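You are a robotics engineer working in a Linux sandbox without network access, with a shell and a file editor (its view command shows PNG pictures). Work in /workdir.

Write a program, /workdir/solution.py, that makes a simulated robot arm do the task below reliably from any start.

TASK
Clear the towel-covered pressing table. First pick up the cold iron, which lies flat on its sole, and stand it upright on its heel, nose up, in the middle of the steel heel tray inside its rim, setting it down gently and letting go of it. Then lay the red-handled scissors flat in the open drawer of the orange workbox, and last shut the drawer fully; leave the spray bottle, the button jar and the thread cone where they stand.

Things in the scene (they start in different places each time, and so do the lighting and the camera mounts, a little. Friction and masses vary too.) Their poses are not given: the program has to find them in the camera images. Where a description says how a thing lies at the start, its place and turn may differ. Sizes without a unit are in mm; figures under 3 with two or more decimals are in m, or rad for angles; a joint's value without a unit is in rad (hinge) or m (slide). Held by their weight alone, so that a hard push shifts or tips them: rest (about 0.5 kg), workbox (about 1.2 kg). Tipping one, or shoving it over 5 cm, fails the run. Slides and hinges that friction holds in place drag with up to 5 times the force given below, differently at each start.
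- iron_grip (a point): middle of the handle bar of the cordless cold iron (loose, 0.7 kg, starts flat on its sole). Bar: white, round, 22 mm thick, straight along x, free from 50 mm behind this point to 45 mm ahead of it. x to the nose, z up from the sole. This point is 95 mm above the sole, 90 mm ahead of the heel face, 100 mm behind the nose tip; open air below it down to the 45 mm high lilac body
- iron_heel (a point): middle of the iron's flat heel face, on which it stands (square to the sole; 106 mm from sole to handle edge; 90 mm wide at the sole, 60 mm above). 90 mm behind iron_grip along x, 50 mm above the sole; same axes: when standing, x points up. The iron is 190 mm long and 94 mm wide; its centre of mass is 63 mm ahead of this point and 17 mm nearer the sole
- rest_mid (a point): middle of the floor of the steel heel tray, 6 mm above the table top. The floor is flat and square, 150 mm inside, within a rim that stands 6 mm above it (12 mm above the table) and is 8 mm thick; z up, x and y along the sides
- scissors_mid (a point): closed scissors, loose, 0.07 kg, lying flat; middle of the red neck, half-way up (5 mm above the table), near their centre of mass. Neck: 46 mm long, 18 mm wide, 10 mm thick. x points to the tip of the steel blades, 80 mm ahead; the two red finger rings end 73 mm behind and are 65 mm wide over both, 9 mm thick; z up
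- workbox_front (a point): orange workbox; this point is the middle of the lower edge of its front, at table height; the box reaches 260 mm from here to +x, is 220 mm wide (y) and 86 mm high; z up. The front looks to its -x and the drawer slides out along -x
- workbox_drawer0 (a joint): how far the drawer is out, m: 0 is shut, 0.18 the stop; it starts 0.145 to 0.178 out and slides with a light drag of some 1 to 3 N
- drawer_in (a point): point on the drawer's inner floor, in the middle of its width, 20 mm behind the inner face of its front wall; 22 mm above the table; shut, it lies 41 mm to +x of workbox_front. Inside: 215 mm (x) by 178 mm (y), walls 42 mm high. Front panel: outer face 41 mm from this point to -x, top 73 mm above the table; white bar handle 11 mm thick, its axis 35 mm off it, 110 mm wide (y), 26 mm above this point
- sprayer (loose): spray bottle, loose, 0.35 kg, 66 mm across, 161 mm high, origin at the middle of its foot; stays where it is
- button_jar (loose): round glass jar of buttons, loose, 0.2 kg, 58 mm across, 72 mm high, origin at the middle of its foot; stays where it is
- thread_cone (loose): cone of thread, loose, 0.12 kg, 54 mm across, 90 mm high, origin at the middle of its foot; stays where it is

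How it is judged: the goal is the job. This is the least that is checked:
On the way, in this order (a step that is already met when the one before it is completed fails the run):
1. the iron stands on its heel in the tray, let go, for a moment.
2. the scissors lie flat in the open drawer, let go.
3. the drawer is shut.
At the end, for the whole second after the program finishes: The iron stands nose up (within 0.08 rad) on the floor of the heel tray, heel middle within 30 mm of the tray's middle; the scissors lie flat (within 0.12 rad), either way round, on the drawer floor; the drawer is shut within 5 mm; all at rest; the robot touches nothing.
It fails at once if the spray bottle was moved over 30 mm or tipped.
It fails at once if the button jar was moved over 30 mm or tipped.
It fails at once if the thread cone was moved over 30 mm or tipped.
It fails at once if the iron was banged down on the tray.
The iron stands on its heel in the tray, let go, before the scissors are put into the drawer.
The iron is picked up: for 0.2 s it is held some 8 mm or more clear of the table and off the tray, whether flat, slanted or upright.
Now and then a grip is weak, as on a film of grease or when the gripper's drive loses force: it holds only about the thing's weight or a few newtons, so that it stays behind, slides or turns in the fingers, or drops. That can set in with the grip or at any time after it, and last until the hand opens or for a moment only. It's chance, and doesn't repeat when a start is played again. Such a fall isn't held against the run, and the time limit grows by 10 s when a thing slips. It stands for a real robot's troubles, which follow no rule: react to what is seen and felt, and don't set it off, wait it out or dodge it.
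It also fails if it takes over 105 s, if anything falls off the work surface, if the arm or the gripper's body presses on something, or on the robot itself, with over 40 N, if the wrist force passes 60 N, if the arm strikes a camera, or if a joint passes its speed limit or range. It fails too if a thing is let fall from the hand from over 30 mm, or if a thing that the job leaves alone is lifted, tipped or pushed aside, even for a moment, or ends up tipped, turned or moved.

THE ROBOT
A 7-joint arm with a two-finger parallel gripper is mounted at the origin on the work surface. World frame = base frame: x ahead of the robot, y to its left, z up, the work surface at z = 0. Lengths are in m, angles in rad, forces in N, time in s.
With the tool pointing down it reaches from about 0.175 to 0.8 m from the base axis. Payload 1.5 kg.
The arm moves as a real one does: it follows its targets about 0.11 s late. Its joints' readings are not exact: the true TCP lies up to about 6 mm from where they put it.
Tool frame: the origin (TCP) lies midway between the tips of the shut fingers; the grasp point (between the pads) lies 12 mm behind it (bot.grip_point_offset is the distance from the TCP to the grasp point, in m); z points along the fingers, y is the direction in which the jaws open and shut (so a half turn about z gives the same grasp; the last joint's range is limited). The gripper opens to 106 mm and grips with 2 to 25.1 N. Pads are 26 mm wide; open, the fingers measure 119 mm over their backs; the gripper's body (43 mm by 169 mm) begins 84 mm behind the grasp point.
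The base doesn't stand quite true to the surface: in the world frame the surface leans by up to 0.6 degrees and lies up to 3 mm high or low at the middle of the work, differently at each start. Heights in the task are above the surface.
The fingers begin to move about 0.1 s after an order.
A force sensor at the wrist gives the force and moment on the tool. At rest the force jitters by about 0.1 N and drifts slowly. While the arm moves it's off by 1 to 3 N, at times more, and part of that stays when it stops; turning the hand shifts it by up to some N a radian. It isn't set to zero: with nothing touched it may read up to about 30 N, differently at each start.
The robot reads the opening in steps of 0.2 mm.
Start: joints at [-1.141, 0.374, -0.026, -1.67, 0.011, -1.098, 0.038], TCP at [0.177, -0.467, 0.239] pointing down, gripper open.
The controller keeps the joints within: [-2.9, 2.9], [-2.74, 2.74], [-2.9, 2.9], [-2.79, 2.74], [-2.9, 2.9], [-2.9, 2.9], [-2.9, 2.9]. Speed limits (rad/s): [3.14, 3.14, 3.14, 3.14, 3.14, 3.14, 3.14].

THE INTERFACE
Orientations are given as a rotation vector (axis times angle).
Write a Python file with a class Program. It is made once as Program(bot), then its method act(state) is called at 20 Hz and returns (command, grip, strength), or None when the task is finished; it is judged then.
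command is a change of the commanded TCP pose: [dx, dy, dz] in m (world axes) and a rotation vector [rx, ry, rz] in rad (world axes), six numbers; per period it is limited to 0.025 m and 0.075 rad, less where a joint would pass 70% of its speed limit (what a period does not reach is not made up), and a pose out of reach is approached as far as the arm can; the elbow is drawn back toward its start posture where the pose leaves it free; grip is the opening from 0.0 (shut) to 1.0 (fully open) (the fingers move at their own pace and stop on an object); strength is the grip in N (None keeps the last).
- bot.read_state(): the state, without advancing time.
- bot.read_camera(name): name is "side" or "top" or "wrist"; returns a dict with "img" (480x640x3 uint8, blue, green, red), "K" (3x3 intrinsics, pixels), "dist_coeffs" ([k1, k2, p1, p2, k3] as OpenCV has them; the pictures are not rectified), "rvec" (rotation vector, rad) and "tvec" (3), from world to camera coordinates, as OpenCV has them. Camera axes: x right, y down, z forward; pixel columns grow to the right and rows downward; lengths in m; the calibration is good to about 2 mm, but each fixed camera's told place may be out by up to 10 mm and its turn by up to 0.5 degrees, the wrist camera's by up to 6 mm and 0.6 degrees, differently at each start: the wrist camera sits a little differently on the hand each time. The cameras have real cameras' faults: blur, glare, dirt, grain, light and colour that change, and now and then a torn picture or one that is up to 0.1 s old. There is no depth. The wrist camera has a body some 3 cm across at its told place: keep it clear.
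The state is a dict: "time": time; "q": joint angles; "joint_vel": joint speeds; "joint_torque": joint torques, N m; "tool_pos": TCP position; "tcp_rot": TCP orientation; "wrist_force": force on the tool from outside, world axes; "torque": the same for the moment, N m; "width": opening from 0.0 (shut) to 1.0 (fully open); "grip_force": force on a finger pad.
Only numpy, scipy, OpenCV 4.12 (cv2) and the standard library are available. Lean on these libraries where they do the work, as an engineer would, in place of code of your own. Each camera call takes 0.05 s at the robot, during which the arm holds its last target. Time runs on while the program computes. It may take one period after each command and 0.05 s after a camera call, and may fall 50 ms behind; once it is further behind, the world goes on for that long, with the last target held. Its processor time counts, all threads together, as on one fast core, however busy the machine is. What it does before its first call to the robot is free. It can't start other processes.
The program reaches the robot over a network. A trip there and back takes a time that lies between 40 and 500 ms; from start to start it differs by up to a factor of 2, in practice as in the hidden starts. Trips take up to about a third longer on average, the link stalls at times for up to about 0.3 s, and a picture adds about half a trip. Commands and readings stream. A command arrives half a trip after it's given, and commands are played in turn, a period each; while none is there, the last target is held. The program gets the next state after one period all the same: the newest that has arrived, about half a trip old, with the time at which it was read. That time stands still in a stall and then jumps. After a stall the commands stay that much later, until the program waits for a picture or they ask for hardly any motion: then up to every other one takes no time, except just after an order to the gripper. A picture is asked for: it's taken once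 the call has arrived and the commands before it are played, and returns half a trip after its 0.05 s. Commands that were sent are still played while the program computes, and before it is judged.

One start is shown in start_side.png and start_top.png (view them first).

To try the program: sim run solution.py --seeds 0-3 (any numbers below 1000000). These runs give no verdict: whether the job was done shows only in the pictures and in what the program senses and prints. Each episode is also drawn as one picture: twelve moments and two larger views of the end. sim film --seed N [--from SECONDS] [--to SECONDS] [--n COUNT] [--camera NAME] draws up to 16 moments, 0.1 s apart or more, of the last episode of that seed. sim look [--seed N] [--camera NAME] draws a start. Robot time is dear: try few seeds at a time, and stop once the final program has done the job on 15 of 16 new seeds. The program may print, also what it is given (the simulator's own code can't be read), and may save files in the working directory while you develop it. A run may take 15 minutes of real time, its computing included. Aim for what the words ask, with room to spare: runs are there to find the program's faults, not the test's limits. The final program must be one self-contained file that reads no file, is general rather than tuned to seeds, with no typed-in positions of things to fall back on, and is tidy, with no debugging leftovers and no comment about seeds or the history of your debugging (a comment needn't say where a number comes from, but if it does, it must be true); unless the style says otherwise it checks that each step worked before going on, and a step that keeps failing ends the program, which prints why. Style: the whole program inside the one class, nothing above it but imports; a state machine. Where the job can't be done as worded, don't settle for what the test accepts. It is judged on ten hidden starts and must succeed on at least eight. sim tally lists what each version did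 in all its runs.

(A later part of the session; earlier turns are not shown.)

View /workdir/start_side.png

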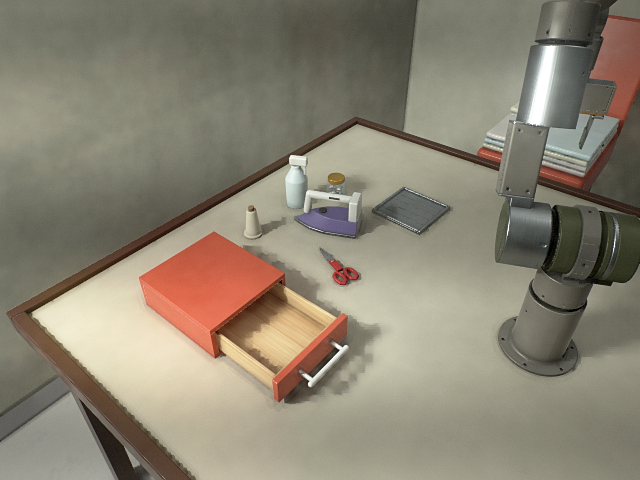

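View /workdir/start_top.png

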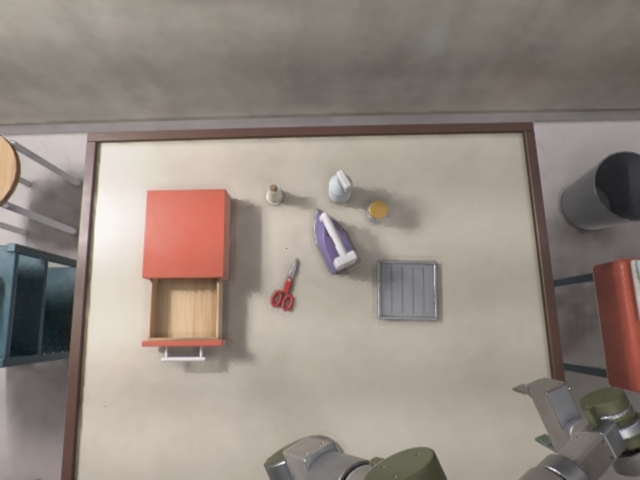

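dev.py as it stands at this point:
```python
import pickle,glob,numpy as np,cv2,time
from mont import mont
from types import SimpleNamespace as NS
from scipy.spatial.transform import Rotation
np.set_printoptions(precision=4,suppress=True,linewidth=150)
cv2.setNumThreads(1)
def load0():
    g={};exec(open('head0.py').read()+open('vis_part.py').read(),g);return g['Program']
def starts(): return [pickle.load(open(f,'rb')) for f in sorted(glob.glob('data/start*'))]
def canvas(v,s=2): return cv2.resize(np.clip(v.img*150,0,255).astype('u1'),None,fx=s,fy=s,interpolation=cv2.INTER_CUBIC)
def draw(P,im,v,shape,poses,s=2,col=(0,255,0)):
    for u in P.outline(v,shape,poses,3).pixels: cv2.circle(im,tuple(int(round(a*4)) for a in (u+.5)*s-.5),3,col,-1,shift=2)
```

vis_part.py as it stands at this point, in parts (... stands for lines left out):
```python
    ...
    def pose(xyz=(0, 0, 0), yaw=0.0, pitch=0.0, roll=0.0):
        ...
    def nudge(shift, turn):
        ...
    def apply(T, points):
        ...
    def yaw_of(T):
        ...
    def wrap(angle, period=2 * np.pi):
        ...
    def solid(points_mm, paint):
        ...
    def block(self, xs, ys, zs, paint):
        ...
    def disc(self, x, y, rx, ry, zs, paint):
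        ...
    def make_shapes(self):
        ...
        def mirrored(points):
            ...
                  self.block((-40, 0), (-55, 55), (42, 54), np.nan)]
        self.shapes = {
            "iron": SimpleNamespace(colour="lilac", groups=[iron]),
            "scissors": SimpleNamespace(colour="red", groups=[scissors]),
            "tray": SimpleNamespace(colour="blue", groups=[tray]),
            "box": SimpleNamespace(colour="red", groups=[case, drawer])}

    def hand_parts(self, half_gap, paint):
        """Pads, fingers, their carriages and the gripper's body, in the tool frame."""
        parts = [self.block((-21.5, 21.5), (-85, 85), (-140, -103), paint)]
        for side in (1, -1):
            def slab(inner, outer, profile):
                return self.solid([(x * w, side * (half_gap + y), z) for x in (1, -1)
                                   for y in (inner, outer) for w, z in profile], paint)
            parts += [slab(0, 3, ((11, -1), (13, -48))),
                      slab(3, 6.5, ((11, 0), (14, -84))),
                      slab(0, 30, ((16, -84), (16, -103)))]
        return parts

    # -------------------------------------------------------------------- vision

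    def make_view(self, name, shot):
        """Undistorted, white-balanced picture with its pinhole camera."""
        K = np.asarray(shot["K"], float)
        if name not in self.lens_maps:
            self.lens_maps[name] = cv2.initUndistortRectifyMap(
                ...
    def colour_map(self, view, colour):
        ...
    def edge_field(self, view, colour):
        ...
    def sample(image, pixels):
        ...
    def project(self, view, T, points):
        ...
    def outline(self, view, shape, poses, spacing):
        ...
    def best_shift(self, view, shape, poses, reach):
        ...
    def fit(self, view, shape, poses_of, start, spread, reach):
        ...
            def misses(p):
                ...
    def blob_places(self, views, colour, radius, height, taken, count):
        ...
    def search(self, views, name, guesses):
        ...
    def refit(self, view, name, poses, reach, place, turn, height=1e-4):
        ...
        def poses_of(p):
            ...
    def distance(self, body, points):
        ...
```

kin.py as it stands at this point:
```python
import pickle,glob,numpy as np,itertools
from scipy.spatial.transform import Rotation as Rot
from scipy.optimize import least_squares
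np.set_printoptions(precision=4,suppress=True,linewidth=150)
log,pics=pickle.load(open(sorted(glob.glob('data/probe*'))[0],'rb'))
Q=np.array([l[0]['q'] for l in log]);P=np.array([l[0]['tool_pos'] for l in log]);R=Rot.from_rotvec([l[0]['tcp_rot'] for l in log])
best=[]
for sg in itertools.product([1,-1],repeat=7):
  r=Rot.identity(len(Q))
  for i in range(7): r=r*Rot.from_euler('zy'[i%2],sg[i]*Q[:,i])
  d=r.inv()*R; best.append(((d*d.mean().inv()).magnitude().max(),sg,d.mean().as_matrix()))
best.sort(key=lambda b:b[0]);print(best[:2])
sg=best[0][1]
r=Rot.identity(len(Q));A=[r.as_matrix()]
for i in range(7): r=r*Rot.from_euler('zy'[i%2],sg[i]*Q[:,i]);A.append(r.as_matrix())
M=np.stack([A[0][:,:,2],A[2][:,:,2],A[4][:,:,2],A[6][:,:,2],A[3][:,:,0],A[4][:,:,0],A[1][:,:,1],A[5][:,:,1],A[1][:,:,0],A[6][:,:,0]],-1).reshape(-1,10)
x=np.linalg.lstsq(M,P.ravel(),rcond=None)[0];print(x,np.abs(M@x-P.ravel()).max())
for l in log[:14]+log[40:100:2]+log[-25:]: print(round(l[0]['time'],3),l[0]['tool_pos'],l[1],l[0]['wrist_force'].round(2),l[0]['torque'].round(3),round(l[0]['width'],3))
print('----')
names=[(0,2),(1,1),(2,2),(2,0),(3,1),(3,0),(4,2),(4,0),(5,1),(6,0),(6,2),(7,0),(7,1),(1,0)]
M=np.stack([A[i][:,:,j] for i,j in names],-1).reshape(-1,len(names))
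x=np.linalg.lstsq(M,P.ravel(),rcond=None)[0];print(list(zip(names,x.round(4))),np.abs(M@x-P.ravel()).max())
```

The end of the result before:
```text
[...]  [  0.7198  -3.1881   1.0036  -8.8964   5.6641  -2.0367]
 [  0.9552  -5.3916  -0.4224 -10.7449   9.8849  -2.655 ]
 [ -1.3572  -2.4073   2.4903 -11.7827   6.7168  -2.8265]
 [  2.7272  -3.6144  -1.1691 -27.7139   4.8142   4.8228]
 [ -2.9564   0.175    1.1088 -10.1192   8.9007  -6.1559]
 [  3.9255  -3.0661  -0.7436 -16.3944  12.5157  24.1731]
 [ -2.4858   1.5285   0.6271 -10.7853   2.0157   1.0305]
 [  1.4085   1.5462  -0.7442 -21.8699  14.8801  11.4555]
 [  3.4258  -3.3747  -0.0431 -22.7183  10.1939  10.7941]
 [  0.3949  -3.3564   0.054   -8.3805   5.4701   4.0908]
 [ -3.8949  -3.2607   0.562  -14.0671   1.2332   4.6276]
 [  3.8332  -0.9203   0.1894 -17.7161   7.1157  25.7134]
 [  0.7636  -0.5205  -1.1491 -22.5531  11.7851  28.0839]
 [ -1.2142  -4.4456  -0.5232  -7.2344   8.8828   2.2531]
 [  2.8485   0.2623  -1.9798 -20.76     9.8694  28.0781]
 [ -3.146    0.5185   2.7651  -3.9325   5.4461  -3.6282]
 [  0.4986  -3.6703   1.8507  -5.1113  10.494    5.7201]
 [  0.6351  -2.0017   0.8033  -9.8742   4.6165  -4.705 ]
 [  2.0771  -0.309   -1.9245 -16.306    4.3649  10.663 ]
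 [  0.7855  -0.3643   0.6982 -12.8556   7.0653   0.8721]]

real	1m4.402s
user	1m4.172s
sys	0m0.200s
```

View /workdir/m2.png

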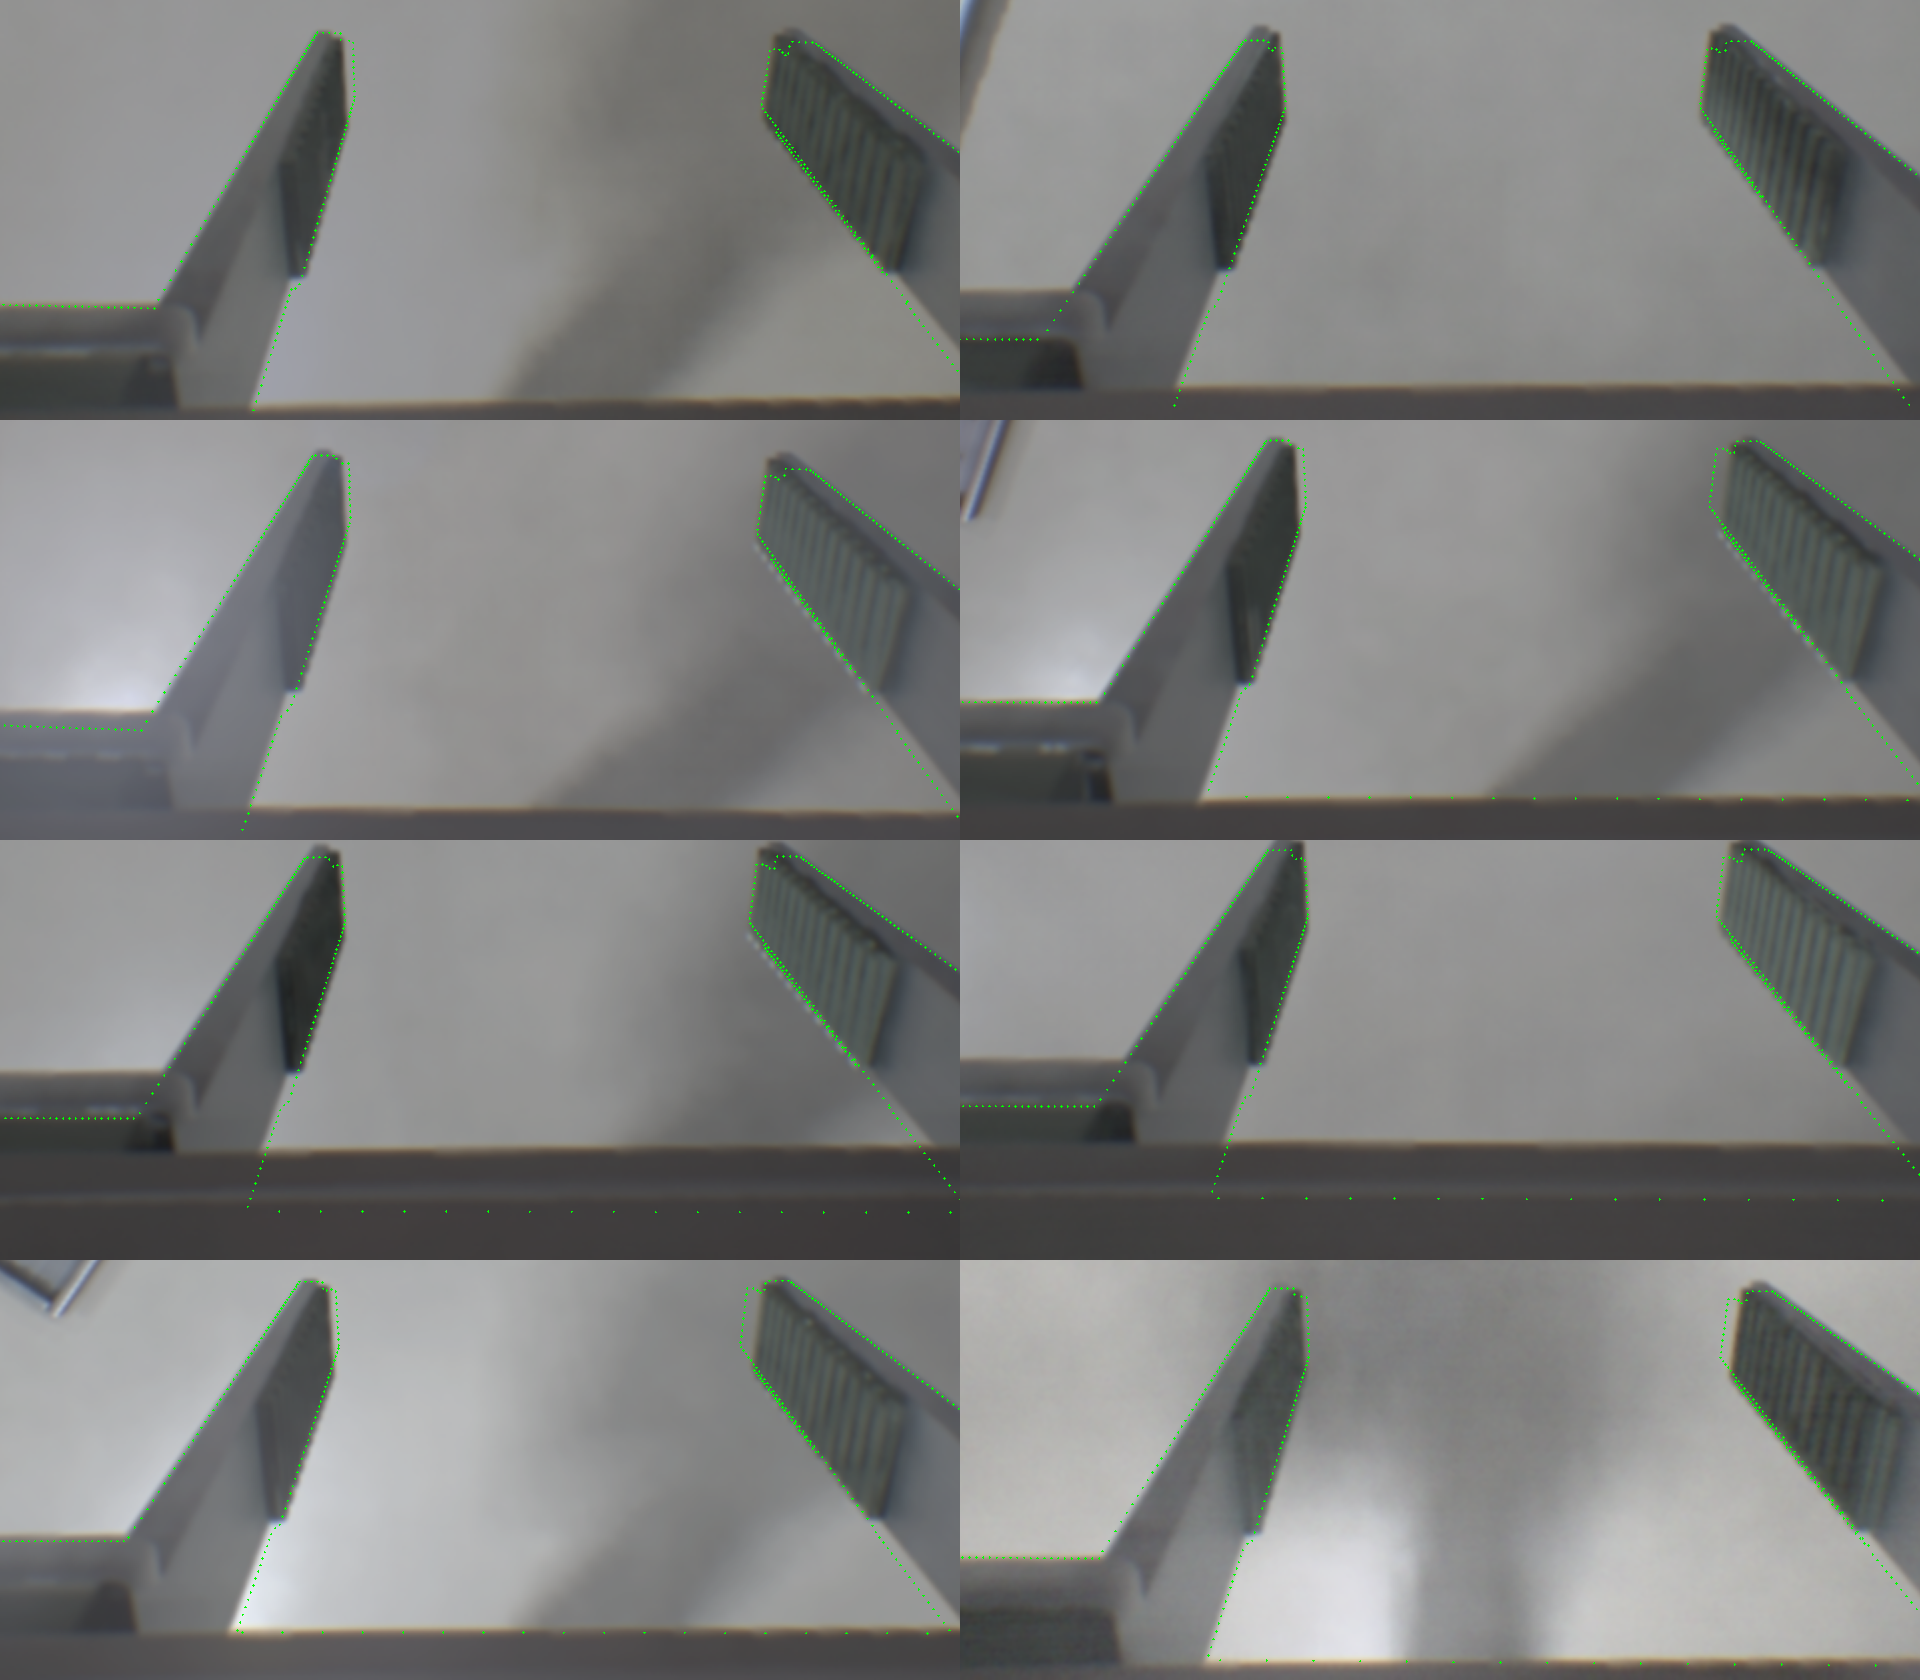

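```bash
cd /workdir; cat > t2.py <<'E'
from dev import *
from scipy.optimize import least_squares
from itertools import combinations,product
P=load0()();D=starts()
V=[P.make_view('wrist',d['wrist']) for d in D]
M=P.TOLD_MOUNT
def corners(q):
    o=[]
    for side in(1,-1):
        def slab(prof): return np.array([(x*w,side*(53+y),z) for x in(1,-1) for w,z,ys in prof for y in ys])
        o+=[slab(((q[0],q[1],(q[10],q[2])),(q[3],q[4],(q[10],q[2])))),slab(((q[5],q[6],(q[2],q[7])),(q[8],-100,(q[2],q[9]))))]
    return o
def hand(q):
    return NS(colour='dark',groups=[[P.solid(c,1) for c in corners(q)]+[P.block((-22,22),(-90,90),(-120,-75),np.nan)]])
q0=q=np.array([11,-1,3,13,-48,11,0,6.5,14,6.5,0.])
def poses(v): return lambda p:[np.linalg.inv(v.T)@P.nudge(p[:3],p[3:])@M]
sp=np.array([.003]*3+[.004]*3)
def first(v,sh):
    return max((np.r_[a,b,0,0,0,0] for a in(-.004,-.002,0,.002,.004) for b in(-.004,-.002,0,.002,.004)),key=lambda p:P.best_shift(v,sh,poses(v)(p),2)[0])
ps=np.array([first(v,hand(q)) for v in V])
for it,span in enumerate((7,6,5,4,3,3,3,3)):
    sh=hand(q);C=np.vstack(corners(q))/1000;E=np.array([(a+8*k,b+8*k) for k in range(4) for a,b in combinations(range(8),2)]);obs=[]
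    for v,p in zip(V,ps):
        l=P.outline(v,sh,poses(v)(p),3);A=C[E[:,0]];d=C[E[:,1]]-A
        u=np.clip(np.einsum('nek,ek->ne',l.points[:,None]-A,d)/(d*d).sum(1),0,1);e=np.linalg.norm(l.points[:,None]-A-u[...,None]*d,axis=2).argmin(1);u=u[np.arange(len(e)),e]
        st=np.arange(-span,span+.1,.25);F=P.colour_map(v,'dark');f=lambda o:P.sample(F,l.pixels[:,None]+(st+o)[:,None]*l.normals[:,None])
        g=f(1)-f(-1);ok=g.max(1)>.04
        obs.append((E[e][ok],u[ok,None],(l.pixels+st[g.argmax(1)][:,None]*l.normals)[ok],l.normals[ok]))
    def res(x):
        C=np.vstack(corners(x[:11]))/1000;pp=x[11:].reshape(-1,6);r=[]
        for v,p,(e,u,t,n) in zip(V,pp,obs):
            m=((P.project(v,poses(v)(p)[0],C[e[:,0]]*(1-u)+C[e[:,1]]*u)-t)*n).sum(1);r.append(np.arcsinh(m)/2)
        return np.r_[np.concatenate(r),(pp/sp).ravel(),(pp.mean(0)/sp)*10,(x[:11]-q0)/3]
    x=least_squares(res,np.r_[q,ps.ravel()],x_scale=np.r_[np.ones(11),np.tile(sp,len(V))],max_nfev=8).x;q=x[:11];ps=x[11:].reshape(-1,6)
    print(q.round(1),np.sqrt(np.mean(res(x)**2))*2,ps.mean(0)*1000,ps.std(0)*1000)
sh=hand(q);ims=[]
for v,p in zip(V,ps):
    p2,s=P.fit(v,sh,poses(v),np.zeros(6),sp,12);print((p*1000).round(1),((p2-p)*1000).round(1),round(s,2))
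    im=canvas(v);draw(P,im,v,sh,poses(v)(p));ims.append(im[540:,280:1240])
mont(ims[:8],'m2.png',cols=2)
E
export OMP_NUM_THREADS=1 OPENBLAS_NUM_THREADS=1; time python3 t2.py
```

View /workdir/m2.png

```text
[ 11.4  -2.7   2.7  13.6 -47.9  12.2  -1.    6.5  13.   10.4   0.2] 0.7328453080173376 [ 1.2958 -0.3723 -0.1324  0.1063  0.3845 -0.155 ] [2.0327 2.1425 2.4237 1.1724 1.8572 2.2127]
[ 11.7  -3.3   2.9  11.7 -48.1  12.4  -1.1   6.5  12.8  10.8  -0. ] 0.5033720242814362 [ 1.2409 -0.3417 -0.1309  0.0947  0.3711 -0.1649] [2.0377 2.1929 2.4724 1.2707 1.8857 2.3935]
[ 11.7  -3.3   2.9  11.6 -48.   12.4  -1.1   6.5  12.8  10.8  -0.1] 0.4398467031040107 [ 1.2361 -0.3435 -0.1291  0.0943  0.3704 -0.1957] [2.0413 2.1984 2.4684 1.3056 1.9305 2.4167]
[ 11.7  -3.4   2.9  11.6 -48.   12.4  -1.1   6.5  12.8  10.8  -0.1] 0.4201910026915319 [ 1.2363 -0.3432 -0.1289  0.0939  0.3743 -0.1843] [2.0369 2.1994 2.47   1.2362 1.901  2.4277]
[ 11.8  -3.3   3.   11.6 -48.   12.4  -1.    6.5  12.8  10.7  -0.1] 0.416097379143415 [ 1.2348 -0.3442 -0.1286  0.0934  0.3783 -0.1681] [2.0373 2.1994 2.4668 1.2312 1.9361 2.4585]
[ 11.8  -3.3   2.9  11.6 -48.   12.4  -1.1   6.5  12.8  10.8  -0.1] 0.41525016400094855 [ 1.2372 -0.3438 -0.1289  0.094   0.376  -0.1817] [2.0319 2.1978 2.4597 1.2337 1.9349 2.3863]
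[ 11.7  -3.4   3.   11.6 -48.   12.4  -1.    6.5  12.8  10.8  -0.1] 0.41711977591253635 [ 1.2347 -0.3434 -0.1288  0.0928  0.3728 -0.1888] [2.0336 2.1953 2.4663 1.2428 1.9237 2.4788]
[ 11.7  -3.3   3.   11.6 -48.   12.4  -1.    6.5  12.8  10.8  -0.1] 0.4126004794685448 [ 1.2389 -0.3457 -0.129   0.0941  0.3764 -0.1836] [2.0393 2.1966 2.461  1.2563 1.932  2.4432]
[ 3.7  1.9  0.4 -0.7 -3.2 -5. ] [-0.   0.1 -0.1  0.3  0.1 -0.3] 0.99
[-2.3  0.9  0.6 -0.9 -1.5 -1.8] [ 0.  -0.   0.   0.  -0.   0.2] 1.0
[1.9 2.6 2.8 0.3 3.5 3.3] [-0.   0.   0.   0.1  0.1 -0.1] 1.0
[ 1.8 -1.2 -1.7 -0.  -1.  -2.3] [ 0.   0.  -0.   0.1  0.1 -0. ] 0.99
[ 1.7 -3.8  4.6  0.9 -1.2 -4.3] [-0.  -0.   0.1 -0.1  0.2 -0.3] 1.0
[ 2.7 -5.8  2.1  1.6  1.3  1.6] [ 0.  -0.  -0.  -0.1  0.   0.4] 0.99
[-0.1 -1.3 -0.7 -1.2  0.1 -2.6] [-0.   0.  -0.1 -0.   0.3  0.2] 0.99
[ 3.4 -0.4 -3.1 -0.6 -0.8 -1.5] [-0.  -0.1 -0.  -0.3  0.2  0.1] 0.96
[-0.8  0.3  0.1 -0.1  2.   2.9] [-0.  -0.  -0.   0.3  0.4  0.3] 0.92
[ 3.7 -0.8 -0.5  2.3  1.7 -0.1] [ 0.  -0.  -0.1 -0.2  0.  -0.2] 1.0
[-1.9  1.1  4.3  0.4 -2.9 -3.1] [-0.   0.   0.   0.1  0.1 -0.4] 0.99
[ 2.8  2.6  3.6 -0.1  3.6  2.2] [ 0.  -0.  -0.  -0.1  0.1  0.2] 1.0
[ 4.1 -0.4 -1.6  1.7  2.9  1.2] [ 0.  -0.  -0.1 -0.   0.2  0.2] 1.0
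[ 1.1 -2.3 -2.9 -0.2 -1.  -0.9] [ 0.   0.  -0.1 -0.   0.1  0.5] 0.99
[-3.7 -1.7 -2.8 -2.7 -1.9 -0.6] [-0.   0.  -0.   0.1 -0.  -0.2] 1.0
[ 3.   1.3  0.8  0.3 -1.1 -1.3] [-0.   0.  -0.   0.1  0.2  0.1] 1.0
[ 0.3  2.3 -1.3 -0.8  1.7  1.5] [ 0.  -0.  -0.  -0.4  0.1  0.4] 0.99
[ 0.2 -3.7 -3.9  0.7  2.8  4. ] [ 0.   0.  -0.   0.2  0.1  0.3] 0.99
[ 2.1  2.9 -1.8 -0.6  1.6  1.7] [-0.   0.  -0.   0.1  0.1 -0.2] 0.99
[-1.6  0.4  1.4  2.3  0.5  2.9] [ 0.  -0.   0.  -0.   0.1  0.2] 0.99
[ 1.4 -2.8 -1.4  1.4  2.2  0.2] [-0.   0.   0.   0.2  0.2  0.1] 1.0
[ 1.8 -1.4 -1.3 -1.1 -1.1 -2.8] [-0.   0.  -0.1  0.1  0.3  0. ] 0.99
[ 2.3  0.1  3.   1.3 -0.1 -1.4] [ 0.   0.  -0.   0.3  0.   0.6] 0.86
[ 1.9  1.  -3.6 -2.   1.1  1.8] [-0.   0.  -0.1 -0.1  0.1 -0.3] 0.99

real	0m17.857s
user	0m17.412s
sys	0m0.343s
```

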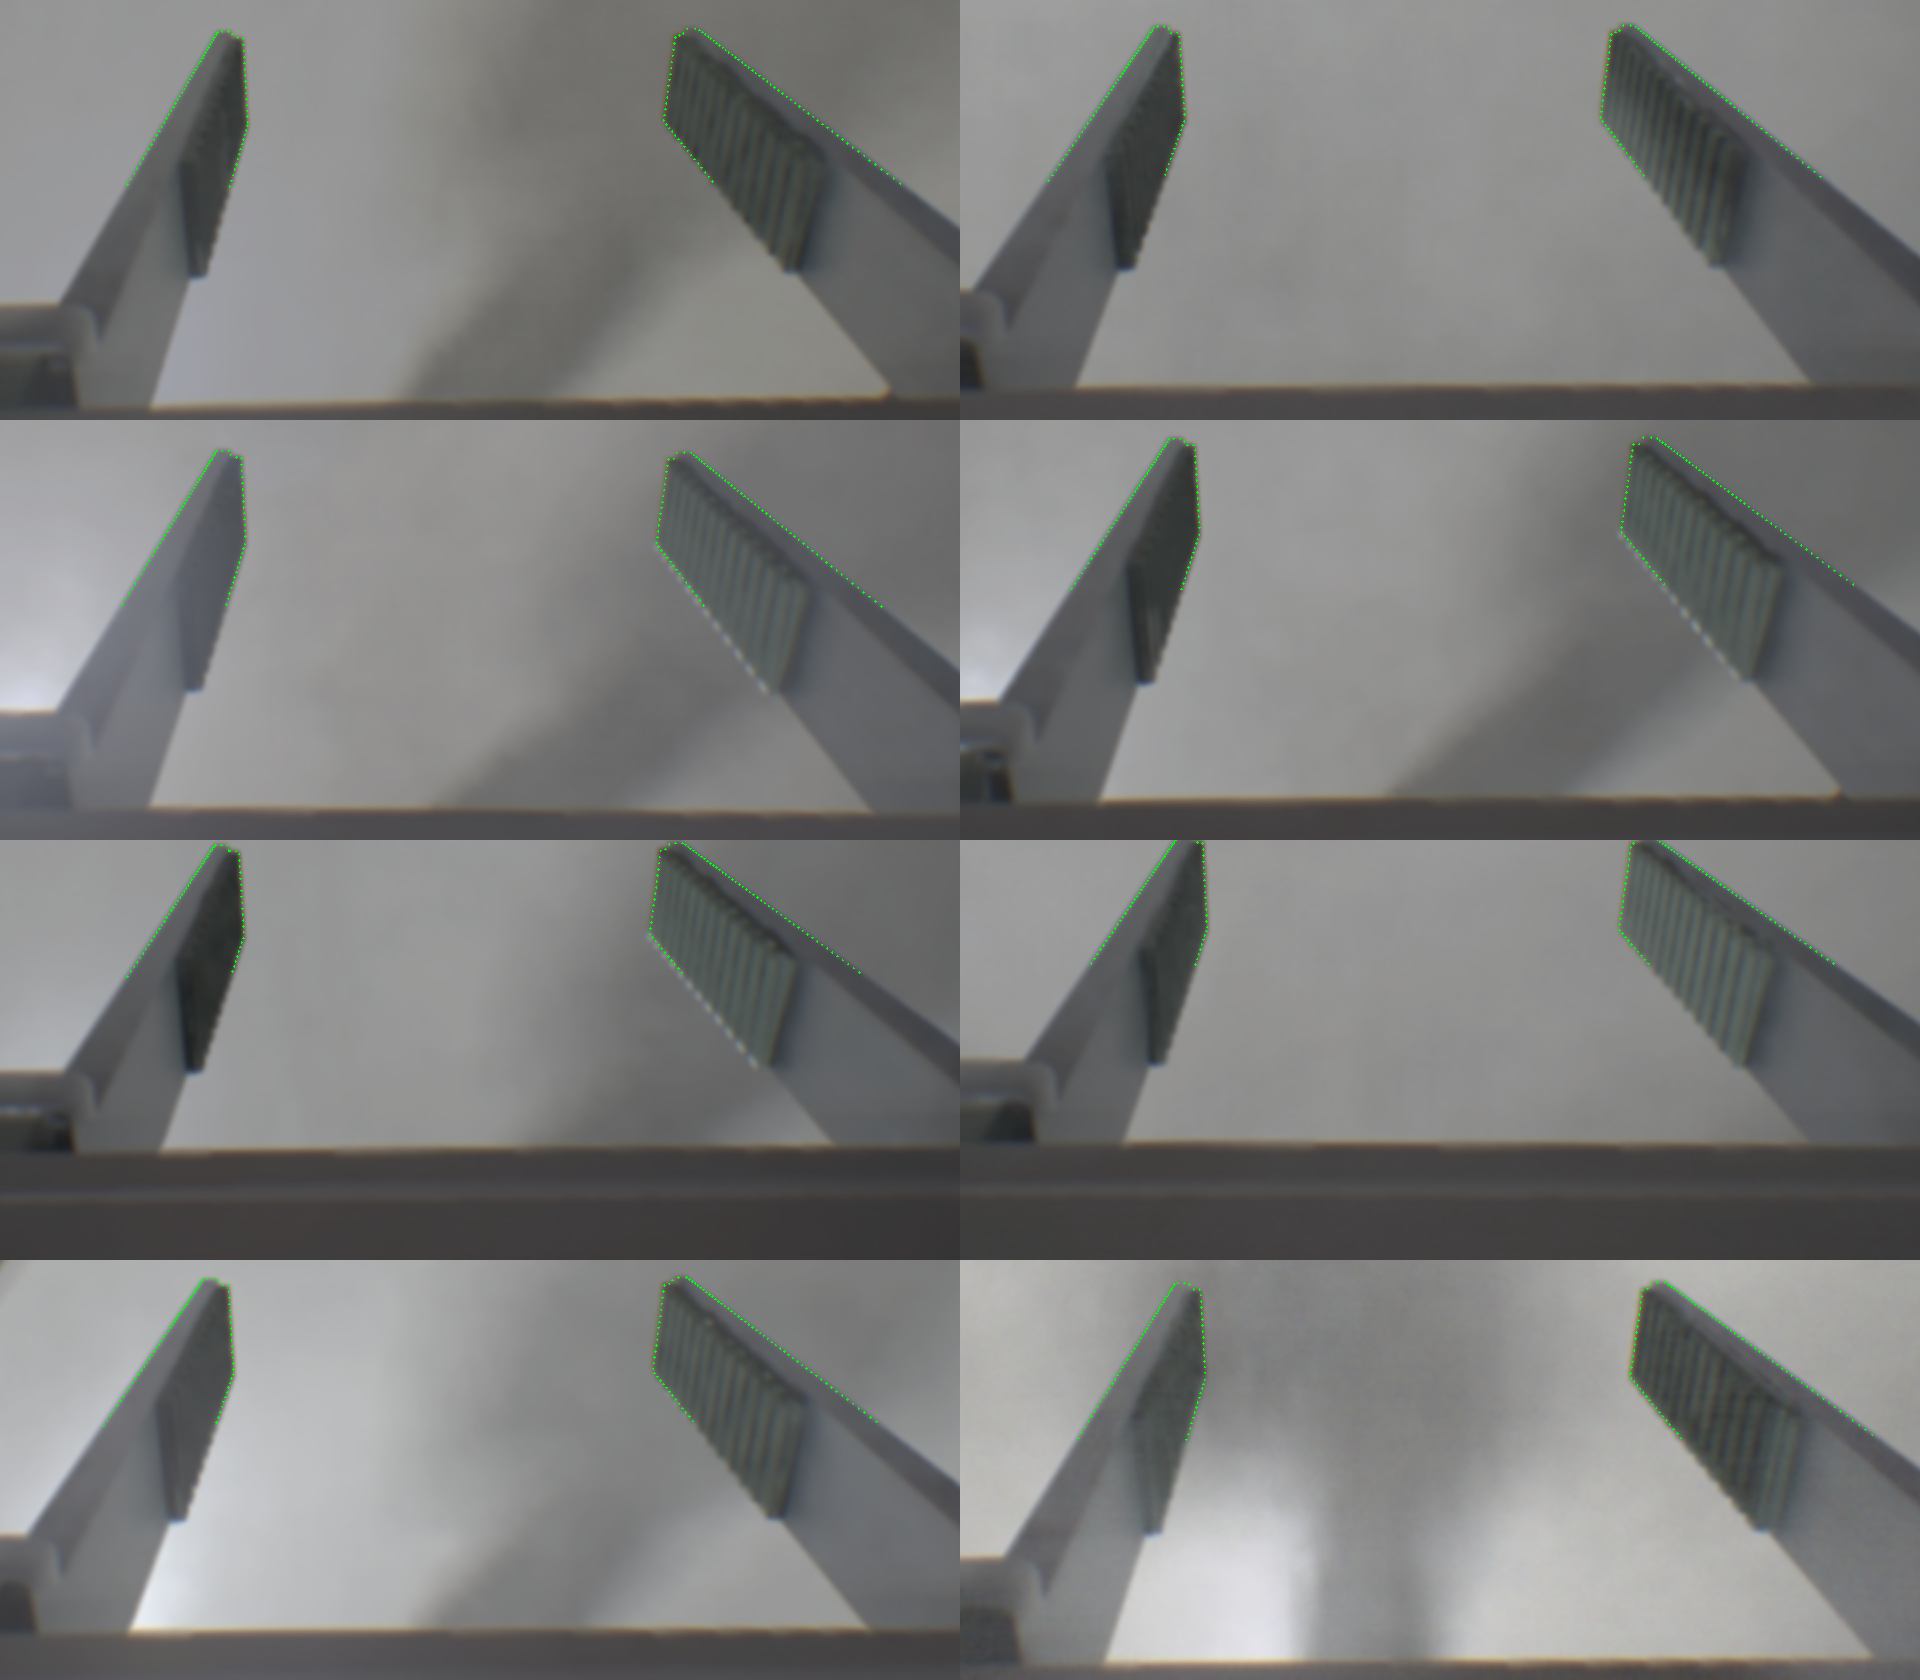

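```bash
cd /workdir; python3 - <<'E'
s=open('vis_part.py').read()
a=s.index('    def hand_parts');b=s.index('    # -------------------------------------------------------------------- vision')
s=s[:a]+'''    def hand_parts(self, half_gap, paint):
        """Pads, fingers and the gripper's body as the wrist camera sees them, in the tool frame."""
        parts = [self.block((-22, 22), (-90, 90), (-120, -92), np.nan)]
        for side in (1, -1):
            def slab(*sections):
                return [(x * w, side * (half_gap + y), z)
                        for x in (1, -1) for w, z, ys in sections for y in ys]
            parts += [self.solid(slab((11.7, -3.3, (0, 3)), (11.6, -48, (0, 3))), paint),
                      self.solid(slab((12.4, -1, (3, 6.5)), (12.8, -100, (3, 10.8))), paint),
                      self.solid(slab((18, -76, (0, 36)), (18, -100, (0, 36))), np.nan)]
        return parts

'''+s[b:]
open('vis_part.py','w').write(s)
E
cat > t3.py <<'E'
from dev import *
P=load0()();ims=[]
init=[dict(box=(.549,.422,.05),iron=(.527,-.011,-.19),scissors=(.447,.159,.58),tray=(.558,-.409,.06)),dict(box=(.562,.425,-.06),iron=(.491,.073,.3),scissors=(.583,-.033,.18),tray=(.497,-.254,-.12))]
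for f,I in zip(sorted(glob.glob('data/probe*')),init):
    log,pics=pickle.load(open(f,'rb'));W=[c for n,c,st in pics if n=='wrist']
    P.mount_fix=np.eye(4);v=P.make_view('wrist',W[0])
    p,s=P.fit(v,NS(colour='dark',groups=[P.hand_parts(53,1)]),lambda p:[np.linalg.inv(v.T)@P.nudge(p[:3],p[3:])@P.TOLD_MOUNT],np.zeros(6),[.003]*3+[.004]*3,14);print(p,s)
    P.mount_fix=P.nudge(p[:3],p[3:])
    for i in range(2,9):
        v=P.make_view('wrist',W[i]);v.hidden=P.hand_parts(53,np.nan);im=canvas(v)
        for k,(x,y,a) in I.items():
            T=[P.pose((x,y,dict(box=0,iron=.095,scissors=.005,tray=.006)[k]),a)]
            if k=='box':T.append(T[0]@P.pose((-.165,0,0)))
            try:
                if len(P.outline(v,P.shapes[k],T,3).pixels)<60: continue
            except Exception as e: continue
            t=time.time();T,s=P.refit(v,k,T,26,.02,.1,.006)
            print(i,k,(T[0][:3,3]*1000).round(1),round(P.yaw_of(T[0]),3),round(s,2),round(time.time()-t,3),(T[-1][:3,3]*1000).round(1) if k=='box' else '')
            draw(P,im,v,P.shapes[k],T)
        if i in(3,4,5): ims.append(im[:640,:1280])
mont(ims,cols=2)
E
export OMP_NUM_THREADS=1 OPENBLAS_NUM_THREADS=1; python3 t3.py
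cat > ik.py <<'E'
import numpy as np,cv2
from scipy.spatial.transform import Rotation as Rot
Q0=np.array([-1.141,.374,-.026,-1.67,.011,-1.098,.038])
AX=np.array([[0,0,1],[0,1,0],[0,0,1],[0,-1,0],[0,0,1],[0,-1,0],[0,0,1.]])
OFF=np.array([[0,.0971,.2866],[0,0,.4666],[0,-.0745,0],[0,0,.3727],[0,-.0465,0],[0,0,.3136],[0,0,0]])
def fk(q):
    R=np.eye(3);p=np.zeros(3);A=[];O=[]
    for i in range(7):
        A.append(R@AX[i]);O.append(p);R=R@cv2.Rodrigues(AX[i]*q[i])[0];p=p+R@OFF[i]
    A=np.array(A);O=np.array(O)
    return p,R@np.diag([-1,-1,1.]),np.vstack([np.cross(A,p-O).T,A.T]),O
def step(q,p,R,k):
    q1=q.copy()
    for it in range(3):
        p1,R1,J,_=fk(q1);e=np.r_[p-p1,cv2.Rodrigues(R@R1.T)[0].ravel()]
        Ji=J.T@np.linalg.inv(J@J.T+1e-5*np.eye(6));q1=q1+Ji@e+((np.eye(7)-Ji@J)@(Q0-q1)*k if it==0 else 0)
    return q1
if __name__=='__main__':
    import pickle,glob
    log,_=pickle.load(open(sorted(glob.glob('data/probe*'))[0],'rb'))
    print(fk(Q0)[:2])
    for k in(0,.02,.05,.1,.3):
        q=Q0.copy();o=[]
        for i,l in enumerate(log):
            q=step(q,l[1],Rot.from_rotvec(l[2]).as_matrix(),k)
            if i>12 and np.allclose(log[i-11][1],l[1]) and np.allclose(log[i-11][2],l[2]): o.append(np.abs(q-l[0]['q']).max())
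        print(k,np.round(o,2))
E
python3 ik.py
```

View /workdir/m.png

```text
[ 0.0038  0.0022  0.0002  0.     -0.0039 -0.0057] 0.9420289855072463
2 iron [518.2   1.7  89.6] -0.179 0.73 0.027 
2 tray [ 566.5 -406.6   -9.3] 0.078 0.99 0.022 
3 box [537.7 433.7   0.6] 0.05 0.8 0.027 [362.1 425.    0.6]
3 iron [519.4  -6.8  95.3] -0.161 0.87 0.026 
3 scissors [434.6 165.5   2.8] 0.619 0.92 0.02 
3 tray [ 560.8 -408.8    3.9] 0.076 0.74 0.017 
4 box [543.1 427.    4.7] 0.073 0.94 0.028 [364.6 413.9   4.7]
4 iron [521.9  -3.2  93. ] -0.15 0.85 0.022 
4 scissors [437.9 158.6   0.9] 0.608 0.95 0.02 
5 box [535.3 427.3  15.5] 0.07 0.96 0.029 [365.1 415.3  15.5]
5 scissors [439.  155.5   1.6] 0.607 0.96 0.018 
6 iron [518.   -7.4  95.5] -0.186 0.84 0.023 
6 scissors [432.4 167.7   2.8] 0.622 0.86 0.023 
7 iron [515.  -10.   88.9] -0.179 0.86 0.023 
7 scissors [436.3 164.5   9.5] 0.615 0.9 0.024 
7 tray [ 561.9 -406.1    5.4] 0.089 0.97 0.018 
8 tray [ 567.1 -413.8  -11.9] 0.073 0.92 0.021 
[-0.0022  0.001   0.0004 -0.0007 -0.002  -0.0023] 0.9365853658536586
2 iron [496.4  63.2  91.9] 0.293 0.65 0.022 
2 scissors [590.1 -35.9   0.1] 0.194 0.78 0.024 
2 tray [ 506.1 -264.8   -3.3] -0.111 0.79 0.022 
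3 box [559.9 423.    1.1] -0.072 0.82 0.026 [393.6 434.9   1.1]
3 iron [496.4  65.6  89.3] 0.313 0.88 0.026 
3 scissors [592.2 -41.5   0.2] 0.191 0.95 0.021 
3 tray [ 508.  -273.5  -11.3] -0.094 0.96 0.022 
4 box [560.4 421.4  -1.3] -0.042 0.93 0.026 [394.1 428.4  -1.3]
4 iron [498.2  70.7 100.8] 0.317 0.31 0.025 
5 box [571.8 418.3  -7.1] -0.041 0.85 0.028 [396.9 425.6  -7.1]
5 iron [499.8  62.   91.1] 0.305 0.55 0.023 
6 iron [489.5  66.9  82.9] 0.312 0.94 0.022 
6 tray [ 510.  -264.5    6. ] -0.095 1.0 0.017 
7 iron [496.9  64.9  96.3] 0.317 0.75 0.024 
7 scissors [590.3 -40.5   3.6] 0.198 1.0 0.018 
7 tray [ 511.3 -278.8  -11.1] -0.096 0.96 0.021 
8 tray [ 510.  -268.9   -0.7] -0.097 0.97 0.018 
(array([ 0.17750131, -0.46740153,  0.23823089]), array([[ 3.54688623e-01, -9.34984467e-01,  1.65638202e-04],
       [-9.34984440e-01, -3.54688548e-01,  3.62632136e-04],
       [-2.80305441e-04, -2.83490634e-04, -9.99999921e-01]]))
0 [0.03 0.03 0.14 0.14 0.35 0.36 0.63 0.63 0.86 0.86 0.73 0.72 0.73 0.73
 0.68 0.68 0.65]
0.02 [0.02 0.03 0.14 0.15 0.37 0.37 0.61 0.62 0.77 0.77 0.59 0.58 0.55 0.55
 0.37 0.37 0.33]
0.05 [0.02 0.03 0.15 0.15 0.37 0.38 0.58 0.59 0.74 0.74 0.55 0.55 0.51 0.51
 0.29 0.29 0.25]
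0.1 [0.02 0.02 0.15 0.15 0.38 0.38 0.56 0.56 0.74 0.74 0.54 0.53 0.5  0.5
 0.24 0.24 0.21]
0.3 [0.02 0.02 0.15 0.15 0.38 0.38 0.54 0.55 0.73 0.74 0.53 0.53 0.5  0.5
 0.23 0.23 0.2 ]
```

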